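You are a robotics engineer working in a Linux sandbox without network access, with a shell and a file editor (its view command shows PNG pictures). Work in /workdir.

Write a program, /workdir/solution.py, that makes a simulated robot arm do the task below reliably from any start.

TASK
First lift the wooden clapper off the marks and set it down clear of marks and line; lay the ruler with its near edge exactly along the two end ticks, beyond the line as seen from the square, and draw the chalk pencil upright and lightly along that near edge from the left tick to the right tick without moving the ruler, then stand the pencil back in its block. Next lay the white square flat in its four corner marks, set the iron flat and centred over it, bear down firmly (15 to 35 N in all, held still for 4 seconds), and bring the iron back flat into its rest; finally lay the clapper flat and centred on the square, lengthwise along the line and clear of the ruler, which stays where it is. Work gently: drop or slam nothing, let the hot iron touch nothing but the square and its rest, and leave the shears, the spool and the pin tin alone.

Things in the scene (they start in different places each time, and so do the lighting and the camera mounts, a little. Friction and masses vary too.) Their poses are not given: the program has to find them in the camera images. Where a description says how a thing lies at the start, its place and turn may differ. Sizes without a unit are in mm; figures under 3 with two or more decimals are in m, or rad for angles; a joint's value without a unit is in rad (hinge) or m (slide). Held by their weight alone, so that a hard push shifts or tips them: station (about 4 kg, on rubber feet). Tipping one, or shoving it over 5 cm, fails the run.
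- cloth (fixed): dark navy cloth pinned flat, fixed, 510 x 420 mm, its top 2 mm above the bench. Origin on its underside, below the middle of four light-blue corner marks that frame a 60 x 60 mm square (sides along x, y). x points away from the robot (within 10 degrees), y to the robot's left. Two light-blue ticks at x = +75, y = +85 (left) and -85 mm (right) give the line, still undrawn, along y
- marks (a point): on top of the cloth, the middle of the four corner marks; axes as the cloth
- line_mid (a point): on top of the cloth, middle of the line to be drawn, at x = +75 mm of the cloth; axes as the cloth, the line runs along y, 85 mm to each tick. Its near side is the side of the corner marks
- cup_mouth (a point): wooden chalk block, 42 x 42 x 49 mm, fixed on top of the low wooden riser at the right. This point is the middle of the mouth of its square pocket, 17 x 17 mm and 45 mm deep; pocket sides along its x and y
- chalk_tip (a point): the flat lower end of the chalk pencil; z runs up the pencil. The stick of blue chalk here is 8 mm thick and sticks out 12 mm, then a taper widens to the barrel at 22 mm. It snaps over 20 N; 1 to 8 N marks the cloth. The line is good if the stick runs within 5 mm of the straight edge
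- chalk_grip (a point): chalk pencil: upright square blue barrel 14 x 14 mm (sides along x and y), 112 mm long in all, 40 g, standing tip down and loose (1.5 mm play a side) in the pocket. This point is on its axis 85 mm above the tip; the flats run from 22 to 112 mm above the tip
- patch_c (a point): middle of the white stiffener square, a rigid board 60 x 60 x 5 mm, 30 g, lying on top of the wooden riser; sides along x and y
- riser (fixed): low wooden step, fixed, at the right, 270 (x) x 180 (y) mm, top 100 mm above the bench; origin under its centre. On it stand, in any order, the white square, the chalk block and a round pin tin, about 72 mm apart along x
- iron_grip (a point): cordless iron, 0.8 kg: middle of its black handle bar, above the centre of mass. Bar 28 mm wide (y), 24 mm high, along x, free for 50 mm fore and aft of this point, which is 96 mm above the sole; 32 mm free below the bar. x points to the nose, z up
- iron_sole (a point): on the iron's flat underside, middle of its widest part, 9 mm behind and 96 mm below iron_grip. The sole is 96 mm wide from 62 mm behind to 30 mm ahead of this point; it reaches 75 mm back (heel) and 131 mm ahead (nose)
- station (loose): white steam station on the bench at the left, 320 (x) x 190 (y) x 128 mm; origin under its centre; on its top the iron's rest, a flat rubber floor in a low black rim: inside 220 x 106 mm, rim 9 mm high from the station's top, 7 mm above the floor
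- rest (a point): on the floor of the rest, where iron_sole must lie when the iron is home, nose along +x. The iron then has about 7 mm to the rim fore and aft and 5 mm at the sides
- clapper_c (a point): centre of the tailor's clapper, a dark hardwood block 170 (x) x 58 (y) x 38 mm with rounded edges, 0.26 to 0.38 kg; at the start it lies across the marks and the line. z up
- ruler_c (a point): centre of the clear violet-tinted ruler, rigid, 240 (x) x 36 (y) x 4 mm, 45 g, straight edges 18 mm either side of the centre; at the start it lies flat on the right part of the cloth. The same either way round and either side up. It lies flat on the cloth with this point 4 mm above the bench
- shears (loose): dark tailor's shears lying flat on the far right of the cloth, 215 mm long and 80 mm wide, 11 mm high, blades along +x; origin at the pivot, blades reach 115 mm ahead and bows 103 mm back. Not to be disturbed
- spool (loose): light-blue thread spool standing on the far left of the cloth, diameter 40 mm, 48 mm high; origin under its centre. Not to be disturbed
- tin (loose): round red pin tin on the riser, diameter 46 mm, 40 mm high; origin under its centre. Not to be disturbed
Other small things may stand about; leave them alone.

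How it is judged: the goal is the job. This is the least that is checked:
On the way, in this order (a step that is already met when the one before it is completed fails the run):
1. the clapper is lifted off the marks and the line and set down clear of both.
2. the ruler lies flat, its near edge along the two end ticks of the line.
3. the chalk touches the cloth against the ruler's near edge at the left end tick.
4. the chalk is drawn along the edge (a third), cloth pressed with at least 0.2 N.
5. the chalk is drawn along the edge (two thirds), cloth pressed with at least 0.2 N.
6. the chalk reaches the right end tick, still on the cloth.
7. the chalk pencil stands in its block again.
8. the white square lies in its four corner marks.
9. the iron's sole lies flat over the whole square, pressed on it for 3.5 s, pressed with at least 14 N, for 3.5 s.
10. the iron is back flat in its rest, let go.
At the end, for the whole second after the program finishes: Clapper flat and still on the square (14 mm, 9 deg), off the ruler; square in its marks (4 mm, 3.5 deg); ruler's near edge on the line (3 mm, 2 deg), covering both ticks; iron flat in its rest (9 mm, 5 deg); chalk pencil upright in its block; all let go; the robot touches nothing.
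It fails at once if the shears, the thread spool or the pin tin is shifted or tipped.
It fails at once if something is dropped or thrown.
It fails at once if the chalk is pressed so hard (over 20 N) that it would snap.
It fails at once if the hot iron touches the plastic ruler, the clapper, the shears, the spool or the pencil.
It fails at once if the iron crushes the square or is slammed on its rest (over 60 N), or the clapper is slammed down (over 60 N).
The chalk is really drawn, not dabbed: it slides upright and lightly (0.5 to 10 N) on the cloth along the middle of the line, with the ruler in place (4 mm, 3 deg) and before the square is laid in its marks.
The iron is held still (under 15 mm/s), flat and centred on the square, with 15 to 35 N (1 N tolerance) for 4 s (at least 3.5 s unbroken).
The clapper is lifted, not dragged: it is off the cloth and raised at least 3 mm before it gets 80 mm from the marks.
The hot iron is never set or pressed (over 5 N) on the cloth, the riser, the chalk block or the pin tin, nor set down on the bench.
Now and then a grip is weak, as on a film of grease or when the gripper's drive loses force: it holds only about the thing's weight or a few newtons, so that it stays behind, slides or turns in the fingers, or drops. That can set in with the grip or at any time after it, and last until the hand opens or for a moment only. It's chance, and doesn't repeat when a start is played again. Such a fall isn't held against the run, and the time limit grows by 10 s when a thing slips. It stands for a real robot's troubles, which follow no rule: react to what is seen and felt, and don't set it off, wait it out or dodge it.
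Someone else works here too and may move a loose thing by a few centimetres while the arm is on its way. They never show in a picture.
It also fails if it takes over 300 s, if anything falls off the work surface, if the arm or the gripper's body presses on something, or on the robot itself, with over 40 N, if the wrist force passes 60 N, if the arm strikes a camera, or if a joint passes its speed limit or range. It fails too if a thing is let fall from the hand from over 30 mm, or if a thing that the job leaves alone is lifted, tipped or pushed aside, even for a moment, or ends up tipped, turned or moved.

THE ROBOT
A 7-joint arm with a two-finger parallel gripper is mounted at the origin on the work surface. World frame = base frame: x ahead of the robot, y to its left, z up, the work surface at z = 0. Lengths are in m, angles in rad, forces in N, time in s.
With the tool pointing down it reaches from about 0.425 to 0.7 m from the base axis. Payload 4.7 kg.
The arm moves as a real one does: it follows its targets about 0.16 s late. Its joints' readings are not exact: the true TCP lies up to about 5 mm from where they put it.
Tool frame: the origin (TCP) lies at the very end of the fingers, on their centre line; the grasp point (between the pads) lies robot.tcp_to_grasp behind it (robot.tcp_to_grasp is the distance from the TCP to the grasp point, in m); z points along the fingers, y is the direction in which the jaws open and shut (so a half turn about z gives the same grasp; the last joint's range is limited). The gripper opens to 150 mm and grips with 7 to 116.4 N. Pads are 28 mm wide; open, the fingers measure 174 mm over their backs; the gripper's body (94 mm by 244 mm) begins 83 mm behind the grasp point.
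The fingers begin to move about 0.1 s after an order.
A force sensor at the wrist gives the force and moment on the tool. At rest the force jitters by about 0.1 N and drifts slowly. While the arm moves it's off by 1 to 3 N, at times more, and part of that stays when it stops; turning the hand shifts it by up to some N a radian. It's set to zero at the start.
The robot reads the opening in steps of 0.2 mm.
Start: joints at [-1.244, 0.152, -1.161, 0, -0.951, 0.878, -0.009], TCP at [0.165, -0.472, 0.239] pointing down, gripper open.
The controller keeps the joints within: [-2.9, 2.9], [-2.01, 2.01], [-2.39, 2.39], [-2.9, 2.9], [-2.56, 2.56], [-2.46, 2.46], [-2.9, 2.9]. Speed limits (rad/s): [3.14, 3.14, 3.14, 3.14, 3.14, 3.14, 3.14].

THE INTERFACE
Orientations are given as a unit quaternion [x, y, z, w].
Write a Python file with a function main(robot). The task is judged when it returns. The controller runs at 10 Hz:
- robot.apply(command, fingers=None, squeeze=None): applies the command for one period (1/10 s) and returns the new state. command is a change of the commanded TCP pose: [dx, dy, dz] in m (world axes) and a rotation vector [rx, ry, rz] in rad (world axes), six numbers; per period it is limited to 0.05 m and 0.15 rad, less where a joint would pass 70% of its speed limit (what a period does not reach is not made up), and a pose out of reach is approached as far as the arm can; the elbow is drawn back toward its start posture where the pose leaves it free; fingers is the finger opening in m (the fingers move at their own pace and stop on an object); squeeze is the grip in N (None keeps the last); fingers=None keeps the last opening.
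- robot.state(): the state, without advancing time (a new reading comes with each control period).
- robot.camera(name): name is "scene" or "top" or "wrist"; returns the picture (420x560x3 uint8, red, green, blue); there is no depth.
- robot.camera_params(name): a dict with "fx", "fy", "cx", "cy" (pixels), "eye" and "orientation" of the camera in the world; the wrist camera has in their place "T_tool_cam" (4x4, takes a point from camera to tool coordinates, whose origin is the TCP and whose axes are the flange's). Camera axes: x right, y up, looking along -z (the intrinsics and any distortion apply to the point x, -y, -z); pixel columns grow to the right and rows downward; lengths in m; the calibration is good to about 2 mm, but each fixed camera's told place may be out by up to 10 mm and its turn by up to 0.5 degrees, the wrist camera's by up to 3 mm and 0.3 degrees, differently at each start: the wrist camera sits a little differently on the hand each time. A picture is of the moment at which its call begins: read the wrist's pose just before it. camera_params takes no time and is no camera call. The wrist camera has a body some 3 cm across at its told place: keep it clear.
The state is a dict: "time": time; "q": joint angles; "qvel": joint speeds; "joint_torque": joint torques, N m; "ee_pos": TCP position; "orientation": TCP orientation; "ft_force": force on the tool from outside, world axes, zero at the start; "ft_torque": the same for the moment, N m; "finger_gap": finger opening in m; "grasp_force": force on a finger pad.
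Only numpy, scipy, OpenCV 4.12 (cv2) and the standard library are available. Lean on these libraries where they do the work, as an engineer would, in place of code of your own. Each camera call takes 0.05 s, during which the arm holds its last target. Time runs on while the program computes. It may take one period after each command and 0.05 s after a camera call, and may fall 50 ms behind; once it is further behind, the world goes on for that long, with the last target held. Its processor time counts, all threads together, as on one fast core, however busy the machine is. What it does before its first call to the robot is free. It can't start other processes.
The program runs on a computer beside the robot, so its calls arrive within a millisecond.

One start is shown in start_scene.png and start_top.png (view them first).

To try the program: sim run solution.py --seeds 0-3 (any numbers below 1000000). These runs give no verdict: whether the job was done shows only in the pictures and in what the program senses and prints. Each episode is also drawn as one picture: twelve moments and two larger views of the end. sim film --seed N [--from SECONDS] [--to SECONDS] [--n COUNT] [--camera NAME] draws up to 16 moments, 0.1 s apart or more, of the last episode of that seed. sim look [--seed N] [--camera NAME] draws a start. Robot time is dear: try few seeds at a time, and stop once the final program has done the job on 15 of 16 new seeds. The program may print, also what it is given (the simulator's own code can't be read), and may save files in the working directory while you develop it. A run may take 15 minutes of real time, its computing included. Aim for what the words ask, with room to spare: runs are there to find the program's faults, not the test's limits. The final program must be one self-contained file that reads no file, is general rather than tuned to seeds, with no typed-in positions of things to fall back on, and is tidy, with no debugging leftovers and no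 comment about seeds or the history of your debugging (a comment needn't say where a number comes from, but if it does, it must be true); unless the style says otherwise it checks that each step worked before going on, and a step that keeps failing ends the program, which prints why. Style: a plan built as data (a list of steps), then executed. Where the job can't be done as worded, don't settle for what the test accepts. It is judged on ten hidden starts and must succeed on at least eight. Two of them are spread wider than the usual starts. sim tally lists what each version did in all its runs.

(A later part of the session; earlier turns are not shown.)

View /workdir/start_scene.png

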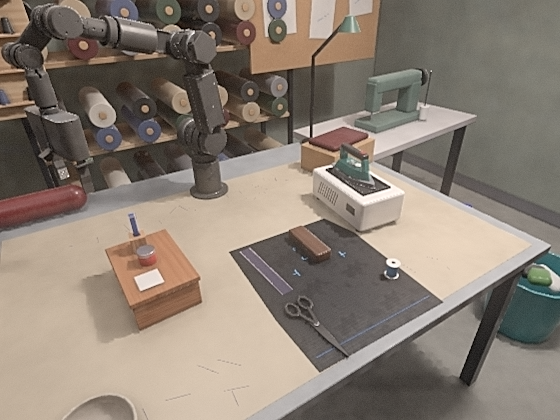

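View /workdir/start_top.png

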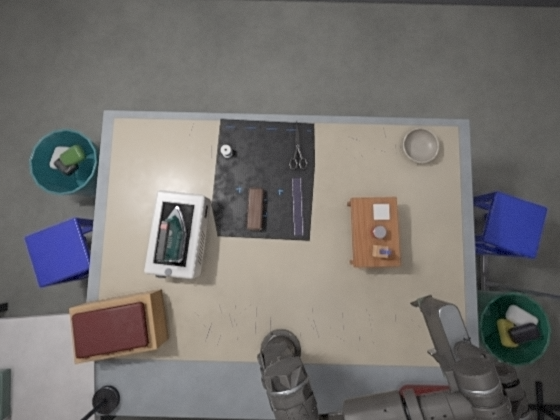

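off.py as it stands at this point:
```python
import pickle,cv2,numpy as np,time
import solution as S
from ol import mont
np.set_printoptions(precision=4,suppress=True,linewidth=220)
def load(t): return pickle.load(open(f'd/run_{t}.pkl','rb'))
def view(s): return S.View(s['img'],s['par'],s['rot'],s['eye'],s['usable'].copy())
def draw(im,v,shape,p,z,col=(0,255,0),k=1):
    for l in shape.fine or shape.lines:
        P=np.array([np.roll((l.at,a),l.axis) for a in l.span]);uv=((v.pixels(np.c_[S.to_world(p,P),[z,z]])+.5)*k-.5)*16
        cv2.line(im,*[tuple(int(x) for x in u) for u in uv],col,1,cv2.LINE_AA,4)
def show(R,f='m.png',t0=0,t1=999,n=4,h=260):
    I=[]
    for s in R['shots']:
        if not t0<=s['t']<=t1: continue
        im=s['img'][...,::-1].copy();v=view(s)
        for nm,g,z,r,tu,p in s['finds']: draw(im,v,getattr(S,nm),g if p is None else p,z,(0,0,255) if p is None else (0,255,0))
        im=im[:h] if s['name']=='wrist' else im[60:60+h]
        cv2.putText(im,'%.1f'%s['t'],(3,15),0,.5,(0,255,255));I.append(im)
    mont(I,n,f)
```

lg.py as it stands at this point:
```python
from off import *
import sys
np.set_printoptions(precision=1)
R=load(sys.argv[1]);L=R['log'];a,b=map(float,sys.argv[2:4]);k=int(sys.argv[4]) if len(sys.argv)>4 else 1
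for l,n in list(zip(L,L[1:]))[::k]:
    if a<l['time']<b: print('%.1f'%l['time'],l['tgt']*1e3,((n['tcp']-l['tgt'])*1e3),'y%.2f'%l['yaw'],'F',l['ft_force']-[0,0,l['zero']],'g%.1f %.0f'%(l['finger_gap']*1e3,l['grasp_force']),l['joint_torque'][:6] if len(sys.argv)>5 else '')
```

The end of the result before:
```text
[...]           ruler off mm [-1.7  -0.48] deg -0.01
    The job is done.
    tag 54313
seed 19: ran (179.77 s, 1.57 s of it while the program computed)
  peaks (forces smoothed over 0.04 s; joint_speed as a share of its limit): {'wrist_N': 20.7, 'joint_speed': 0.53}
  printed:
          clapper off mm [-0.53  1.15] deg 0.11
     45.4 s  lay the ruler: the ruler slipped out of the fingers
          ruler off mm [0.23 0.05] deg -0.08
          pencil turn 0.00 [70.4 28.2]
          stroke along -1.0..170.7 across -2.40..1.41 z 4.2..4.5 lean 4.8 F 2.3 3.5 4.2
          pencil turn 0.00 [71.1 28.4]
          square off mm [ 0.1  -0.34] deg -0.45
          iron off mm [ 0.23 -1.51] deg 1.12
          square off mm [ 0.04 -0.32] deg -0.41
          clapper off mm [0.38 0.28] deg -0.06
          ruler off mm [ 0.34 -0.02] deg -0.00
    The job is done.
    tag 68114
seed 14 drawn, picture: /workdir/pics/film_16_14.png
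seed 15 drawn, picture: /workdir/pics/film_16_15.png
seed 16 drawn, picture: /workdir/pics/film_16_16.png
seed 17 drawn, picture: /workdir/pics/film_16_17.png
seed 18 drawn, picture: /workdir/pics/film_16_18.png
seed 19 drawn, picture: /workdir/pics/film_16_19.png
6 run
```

```bash
cd /workdir; cat > ht.py <<'E'
from off import *
import sys
for t in sys.argv[1:]:
    R=load(t);L=R['log'];o=[]
    for i in range(1,len(L)-1):
        a,b=L[i-1],L[i]
        if a['held'] and not b['held']: o.append('%s v%.1f'%(a['held'][:4],b['tcp'][2]*1e3))
        if b['held'] and not a['held']: o.append('%s ^%.1f(F%.0f,g%.1f)'%(b['held'][:4],b['tcp'][2]*1e3,b['ft_force'][2]-b['zero'],b['finger_gap']*1e3))
    print(t,(R['jo']*1e3).round(1),(R['co']*1e3).round(1),R['poses']['marks'],R['poses']['block']);print('    ',' '.join(o))
E
python3 ht.py 63118 42164 40526 68262 54313 68114 50031; python3 lg.py 68114 42 47;  python3 lg.py 68114 70 77 2
```

```text
63118 [ 0.  -3.7  2.1  2.   0.7 -0.8 -1.9] [-0.8  1.8  1.3  3.1  1.3 -1.5] [ 0.4319 -0.1079  0.1114] [ 0.5017 -0.4696 -1.5876]
     clap ^12.2(F2,g57.7) clap v11.0 rule ^3.4(F1,g34.9) rule v3.3 penc ^167.5(F0,g13.7) penc v167.5 squa ^101.7(F1,g59.4) squa v3.5 iron ^214.9(F1,g27.5) iron v220.0 clap ^10.3(F0,g57.7) clap v17.3
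42164 [-0.  -3.9  1.6  2.1  0.9 -1.1 -1.5] [ 1.4 -1.5  2.2  3.1 -3.7 -1.8] [ 0.5056 -0.0031 -0.1335] [ 0.4564 -0.4216 -1.5523]
     clap ^12.3(F0,g57.7) clap v10.9 rule ^3.4(F0,g34.9) rule v3.4 penc ^168.0(F1,g13.7) penc v169.9 squa ^101.6(F2,g59.4) squa v3.4 iron ^214.7(F0,g27.7) iron v214.7 clap ^10.2(F-0,g57.9) clap v29.5
40526 [-0.  -3.8  1.6  2.2  0.9 -0.9 -1.7] [-0.9  0.3  2.  -0.2 -0.8 -1.7] [ 0.5465  0.0735 -0.0426] [ 0.4963 -0.2762 -1.4968]
     clap ^12.3(F0,g57.7) clap v11.1 rule ^3.4(F0,g34.9) rule v3.5 penc ^168.4(F2,g13.7) penc v168.4 squa ^102.8(F4,g58.8) squa v4.7 iron ^214.9(F-0,g27.9) iron v214.8 clap ^10.2(F-1,g57.7) clap v17.3
68262 [-0.  -3.6  1.8  2.1  0.8 -1.  -1.9] [ 2.3  0.5  2.5 -0.7  0.6 -1.9] [ 0.5794 -0.0595 -0.0382] [ 0.497  -0.4699 -1.5535]
     clap ^12.2(F1,g57.7) clap v11.2 rule ^3.4(F0,g34.9) rule v3.4 penc ^167.6(F0,g13.7) penc v167.5 squa ^101.5(F3,g59.4) squa v2.8 iron ^214.8(F-0,g27.5) iron v214.8 clap ^10.2(F1,g57.7) clap v17.3
54313 [-0.  -4.   1.8  2.   0.5 -1.4 -2.4] [-1.1  1.5  2.8  1.2  0.4 -2.1] [ 0.4366 -0.0101 -0.1228] [ 0.3832 -0.3646 -1.4575]
     clap ^12.2(F2,g57.7) clap v11.4 rule ^3.4(F0,g34.9) rule v3.4 penc ^167.9(F1,g13.7) penc v167.8 squa ^101.7(F0,g59.4) squa v3.5 iron ^214.6(F0,g27.5) iron v214.6 clap ^10.2(F-0,g57.7) clap v17.3
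68114 [ 0.  -4.2  1.4  2.   0.8 -1.1 -2.4] [-0.6 -0.2  0.9  1.7  3.8 -2.4] [ 0.4612  0.0458 -0.1306] [ 0.3207 -0.3596 -1.5914]
     clap ^12.2(F1,g57.7) clap v11.1 rule ^3.3(F0,g35.9) rule v6.2 rule ^3.4(F0,g34.9) rule v3.5 penc ^167.9(F-0,g14.1) penc v169.8 squa ^101.7(F1,g59.4) squa v3.5 iron ^214.6(F2,g27.9) iron v214.6 clap ^10.2(F0,g57.7) clap v17.3
50031 [ 0.  -3.7  1.6  2.2  0.8 -1.1 -2.4] [ 1.6  1.   2.4  3.4 -0.1 -2.3] [ 0.5598  0.0826 -0.0926] [ 0.4063 -0.4433 -1.5242]
     clap ^12.3(F-0,g57.7) clap v11.3 rule ^3.4(F0,g34.9) rule v3.4 penc ^168.1(F0,g13.7) penc v168.0 squa ^102.1(F-0,g59.2) squa v3.8 iron ^214.7(F-8,g27.5) iron v214.1 clap ^10.3(F-0,g57.7) clap v17.3
42.0 [ 431.8 -119.9   20. ] [ 0.  -0.   0.6] y-0.15 F [-0.6 -0.5 -0.2] g45.9 0 
42.1 [ 431.8 -119.9   20. ] [-0.   0.   0.5] y-0.15 F [-0.5 -0.4 -0.1] g45.9 0 
42.2 [ 431.8 -119.9   20. ] [-0.1  0.   0.4] y-0.15 F [-0.4 -0.4  0. ] g45.9 0 
42.3 [ 431.8 -119.9   20. ] [-0.1  0.   0.3] y-0.15 F [-0.5 -0.4 -0.1] g45.9 0 
42.4 [ 431.8 -119.9   18.8] [-0.1  0.   1.4] y-0.15 F [-0.7 -0.4  0.2] g45.9 0 
42.5 [ 431.8 -119.9   17.6] [-0.4  0.1  1.9] y-0.15 F [-0.8 -0.5  0.3] g45.9 0 
42.6 [ 431.8 -119.9   16.4] [-0.2  0.1  2.1] y-0.15 F [-0.4 -0.3  0.2] g45.9 0 
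42.7 [ 431.8 -119.9   15.2] [-0.3  0.1  2.1] y-0.15 F [-0.5 -0.6 -0.1] g45.9 0 
42.8 [ 431.8 -119.9   14. ] [-0.3  0.1  2.1] y-0.15 F [-0.5 -0.6 -0. ] g45.9 0 
42.9 [ 431.8 -119.9   12.8] [-0.2  0.1  2.1] y-0.15 F [-0.6 -0.5  0.1] g45.9 0 
43.0 [ 431.8 -119.9   11.6] [-0.2  0.1  2.1] y-0.15 F [-0.2 -0.4 -0.3] g45.9 0 
43.1 [ 431.8 -119.9   10.4] [-0.2  0.1  2.1] y-0.15 F [-0.6 -0.5 -0.1] g45.9 0 
43.2 [ 431.8 -119.9    9.2] [-0.2  0.1  2.1] y-0.15 F [-0.4 -0.6  0. ] g45.9 0 
43.3 [ 431.8 -119.9    8. ] [-0.2  0.1  2.1] y-0.15 F [-0.8 -0.4  0.2] g45.9 0 
43.4 [ 431.8 -119.9    6.8] [-0.2  0.1  2.1] y-0.15 F [-0.7 -0.4  0. ] g45.9 0 
43.5 [ 431.8 -119.9    5.6] [-0.2  0.1  2.1] y-0.15 F [-0.6 -0.3  0.1] g45.9 0 
43.6 [ 431.8 -119.9    4.4] [-0.2  0.1  2.1] y-0.15 F [-0.6 -0.5  0.1] g45.9 0 
43.7 [ 431.8 -119.9    3.2] [-0.2  0.1  2.1] y-0.15 F [-0.6 -0.6 -0. ] g45.9 0 
43.8 [ 431.8 -119.9    3.1] [-0.3  0.1  1.1] y-0.15 F [-0.5 -0.5 -0. ] g45.9 0 
43.9 [ 431.8 -119.9    3.1] [-0.3  0.1  0.5] y-0.15 F [-0.6 -0.5 -0.1] g45.9 0 
44.0 [ 431.8 -119.9    3.1] [-0.2  0.1  0.4] y-0.15 F [-0.5 -0.5  0. ] g45.9 0 
44.1 [ 431.8 -119.9    3.1] [-0.2  0.1  0.3] y-0.15 F [-0.6 -0.5 -0. ] g45.9 0 
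44.2 [ 431.8 -119.9    3.1] [-0.2  0.1  0.3] y-0.15 F [-0.5 -0.4  0.1] g42.6 0 
44.3 [ 431.8 -119.9    3.1] [-0.2  0.   0.3] y-0.15 F [-0.5 -0.5  0.1] g38.6 0 
44.4 [ 431.8 -119.9    3.1] [-0.2  0.1  0.3] y-0.15 F [-0.5 -0.4  0.2] g35.1 28 
44.5 [ 431.8 -119.9    3.1] [-0.2  0.1  0.3] y-0.15 F [-0.6 -0.4  0.3] g34.9 30 
44.6 [ 431.8 -119.9    3.1] [-0.2  0.   0.3] y-0.15 F [-0.6 -0.5  0.2] g35.9 2 
44.7 [ 431.8 -119.9    3.1] [-0.2  0.   0.2] y-0.15 F [-0.6 -0.5  0.2] g35.9 1 
44.8 [ 431.8 -119.9    3.1] [-0.2  0.   0.2] y-0.15 F [-0.7 -0.4  0.2] g35.9 1 
44.9 [ 431.8 -119.9    4.5] [-0.2  0.  -1.2] y-0.15 F [-0.5 -0.5  0.1] g35.9 1 
45.0 [ 431.8 -119.9    5.9] [-0.2  0.  -2.6] y-0.15 F [-0.6 -0.6  0. ] g35.9 1 
45.1 [ 431.8 -119.9    7.3] [-0.1  0.  -4. ] y-0.15 F [-0.6 -0.4  0.1] g35.9 1 
45.2 [ 431.8 -119.9    8.7] [-1.   0.3 -5.3] y-0.15 F [-0.4 -0.4 -0.2] g35.9 1 
45.3 [ 431.8 -119.9   10.1] [-2.5  0.7 -5.9] y-0.15 F [-0.3 -0.4 -0.1] g35.9 1 
45.4 [ 431.8 -119.9   11.5] [-3.5  1.  -5.3] y-0.15 F [-0.5  0.   1.5] g26.1 0 
45.5 [ 428.3 -118.9    6.2] [ 1.2 -0.4  2.3] y-0.15 F [-0.3 -0.7  0.4] g3.5 0 
45.6 [ 428.3 -118.9    6.2] [ 1.7 -0.5  3.5] y-0.15 F [-0.6 -0.6 -0.3] g17.1 0 
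45.7 [ 428.3 -118.9    6.2] [ 3.3 -1.   3.8] y-0.15 F [-0.2 -0.6  0.2] g37.9 0 
45.8 [ 428.3 -118.9    6.2] [ 2.  -0.6  2.5] y-0.15 F [-0.5 -0.6 -0.3] g45.1 0 
45.9 [ 428.3 -118.9    7.6] [ 0.9 -0.3  0.2] y-0.15 F [-0.7 -0.5 -0.2] g45.9 0 
46.0 [ 428.3 -118.9    9. ] [ 0.9 -0.3 -1. ] y-0.15 F [-0.5 -0.6  0. ] g45.9 0 
46.1 [ 428.3 -118.9   10.4] [ 1.1 -0.3 -1.6] y-0.15 F [-0.2 -0.5 -0. ] g45.9 0 
46.2 [ 428.3 -118.9   11.8] [ 0.6 -0.2 -2.4] y-0.15 F [-0.4 -0.5 -0.2] g45.9 0 
46.3 [ 428.3 -118.9   13.2] [-0.9  0.3 -3.1] y-0.15 F [-0.4 -0.4  0.1] g45.9 0 
46.4 [ 428.3 -118.9   14.6] [-2.2  0.6 -3.8] y-0.15 F [-0.7 -0.5 -0.3] g45.9 0 
46.5 [ 428.3 -118.9   16.9] [-3.5  1.  -5.4] y-0.15 F [-0.9 -0.4 -0.7] g45.9 0 
46.6 [ 428.3 -118.9   21.3] [-3.5  1.  -7.1] y-0.15 F [-0.6  0.2 -0.9] g45.9 0 
46.7 [ 428.3 -118.9   23.6] [-1.9  0.5 -5.3] y-0.15 F [-0.2 -0.6  0.1] g45.9 0 
46.8 [ 428.3 -118.9   27.4] [-1.   0.3 -5.5] y-0.15 F [-0.7 -0.5 -0.4] g45.9 0 
46.9 [ 428.3 -118.9   36.4] [ -1.1   0.3 -10.7] y-0.15 F [-1.  -0.2 -1.5] g45.9 0 
70.2 [ 320.5 -359.6  167.5] [-0.2 -0.3  0.4] y-1.60 F [ 0.4 -0.6 -0.2] g14.1 2 
70.4 [ 320.5 -359.6  167.5] [-0.1 -0.4  0.4] y-1.60 F [ 0.5 -0.6 -0.1] g14.1 1 
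70.6 [ 320.5 -359.6  170.3] [-0.2 -0.3 -2.6] y-1.60 F [ 0.5 -0.5  0. ] g14.1 1 
70.8 [ 320.5 -359.6  173.1] [-1.1  0.7 -5.4] y-1.60 F [ 0.3 -0.5 -0.1] g14.1 1 
71.0 [ 320.5 -359.6  175.9] [-0.5  0.1 -4.3] y-1.60 F [ 0.6 -0.5 -0.4] g13.7 40 
71.2 [ 320.5 -359.6  182.5] [-0.5  0.  -6. ] y-1.60 F [ 0.8 -0.7 -0.5] g13.7 40 
71.4 [ 320.5 -359.6  187.8] [-0.4 -0.  -6. ] y-1.60 F [ 0.7 -0.6 -0.5] g13.7 40 
71.6 [ 320.5 -359.6  200. ] [-0.5 -0.  -9.8] y-1.60 F [ 0.6 -0.6 -1. ] g13.7 40 
71.8 [ 320.5 -359.6  213.6] [ -0.3  -0.2 -10.1] y-1.60 F [ 0.4 -0.8 -0.6] g13.7 40 
72.0 [ 320.5 -359.6  223.1] [-0.3 -0.2 -6.7] y-1.60 F [ 0.3 -0.4 -0.2] g13.7 40 
72.2 [ 320.5 -359.6  227.5] [-0.3 -0.1 -3.4] y-1.60 F [ 0.6 -0.9 -0.7] g13.7 40 
72.4 [ 320.5 -359.6  227.5] [-0.2 -0.3  2.3] y-1.60 F [ 0.4 -0.4  0. ] g13.7 40 
72.6 [ 320.5 -359.6  224.5] [-0.2 -0.3  5.5] y-1.60 F [ 0.4 -0.3 -0.5] g13.7 40 
72.8 [ 320.5 -359.6  224.5] [-0.  -0.5  3.5] y-1.60 F [ 0.4 -0.5 -1. ] g13.7 40 
73.0 [ 320.5 -359.6  224.5] [-0.5 -0.   1.8] y-1.60 F [ 0.3 -0.5 -0.6] g13.7 40 
73.2 [ 320.5 -359.6  224.5] [-0.6  0.2  0.6] y-1.60 F [ 0.6 -0.7 -0.8] g13.7 40 
73.5 [ 320.5 -359.6  230.5] [-0.6  0.2 -5.8] y-1.60 F [ 0.6 -0.9 -0.7] g13.7 40 
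73.7 [ 326.  -347.3  230.5] [ -6.3 -11.4  -4. ] y-1.60 F [ 0.7 -0.8  0.1] g13.7 40 
73.8 [ 341.  -313.7  230.5] [-14.6 -31.8   2. ] y-1.61 F [-0.1 -2.7  1.3] g13.7 40 
74.0 [ 363.2 -263.8  230.5] [-16.9 -41.4   2.3] y-1.62 F [ 0.1 -2.1 -1.2] g13.7 40 
74.2 [ 390.4 -202.5  230.5] [-20.  -50.3   2.5] y-1.63 F [ 0.1 -1.3 -0.5] g13.7 40 
74.5 [ 420.5 -135.1  230.5] [-21.6 -55.6   2.6] y-1.65 F [-0.3 -1.  -0.7] g13.7 40 
74.7 [451.1 -66.3 230.5] [-25.4 -55.7   0.9] y-1.66 F [ 1.1 -0.2 -1. ] g13.7 40 
74.8 [480.   -1.4 230.5] [-25.7 -53.3   0.2] y-1.68 F [ 1.2 -2.4 -0.1] g13.7 40 
75.0 [505.   54.8 230.5] [-22.7 -45.9   0.3] y-1.69 F [ 0.8 -0.6 -0.6] g13.7 40 
75.2 [523.9  97.2 230.5] [-17.7 -29.8   0.2] y-1.70 F [1.3 2.5 0.1] g13.7 40 
75.5 [534.4 120.8 230.5] [-12.  -15.3  -0.1] y-1.70 F [ 0.8 -0.1  0.2] g13.7 40 
75.7 [535.8 124.  226. ] [-3.6 -1.2  4.4] y-1.70 F [ 1.2  0.3 -0.1] g13.7 40 
75.8 [535.8 124.  196.5] [ 0.1  0.7 27.5] y-1.70 F [ 0.8 -0.7  3.1] g13.7 40 
76.0 [535.8 124.  153.9] [ 2.2  1.2 36.9] y-1.70 F [ 1.3 -0.6  0.6] g13.7 40 
76.2 [535.8 124.  115.8] [ 2.2  1.2 33.5] y-1.70 F [ 0.2 -0.6 -0.7] g13.7 40 
76.5 [535.8 124.   99.2] [ 1.7  1.1 16.4] y-1.70 F [ 1.2 -1.1 -2.1] g13.7 40 
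76.7 [535.8 124.   91.8] [0.1 0.7 4.7] y-1.70 F [ 0.3 -0.8 -2.5] g13.7 40 
76.8 [535.8 124.   89.2] [-4.7 -0.3 -0.4] y-1.70 F [-0.1 -1.2 -1.1] g13.7 40
```

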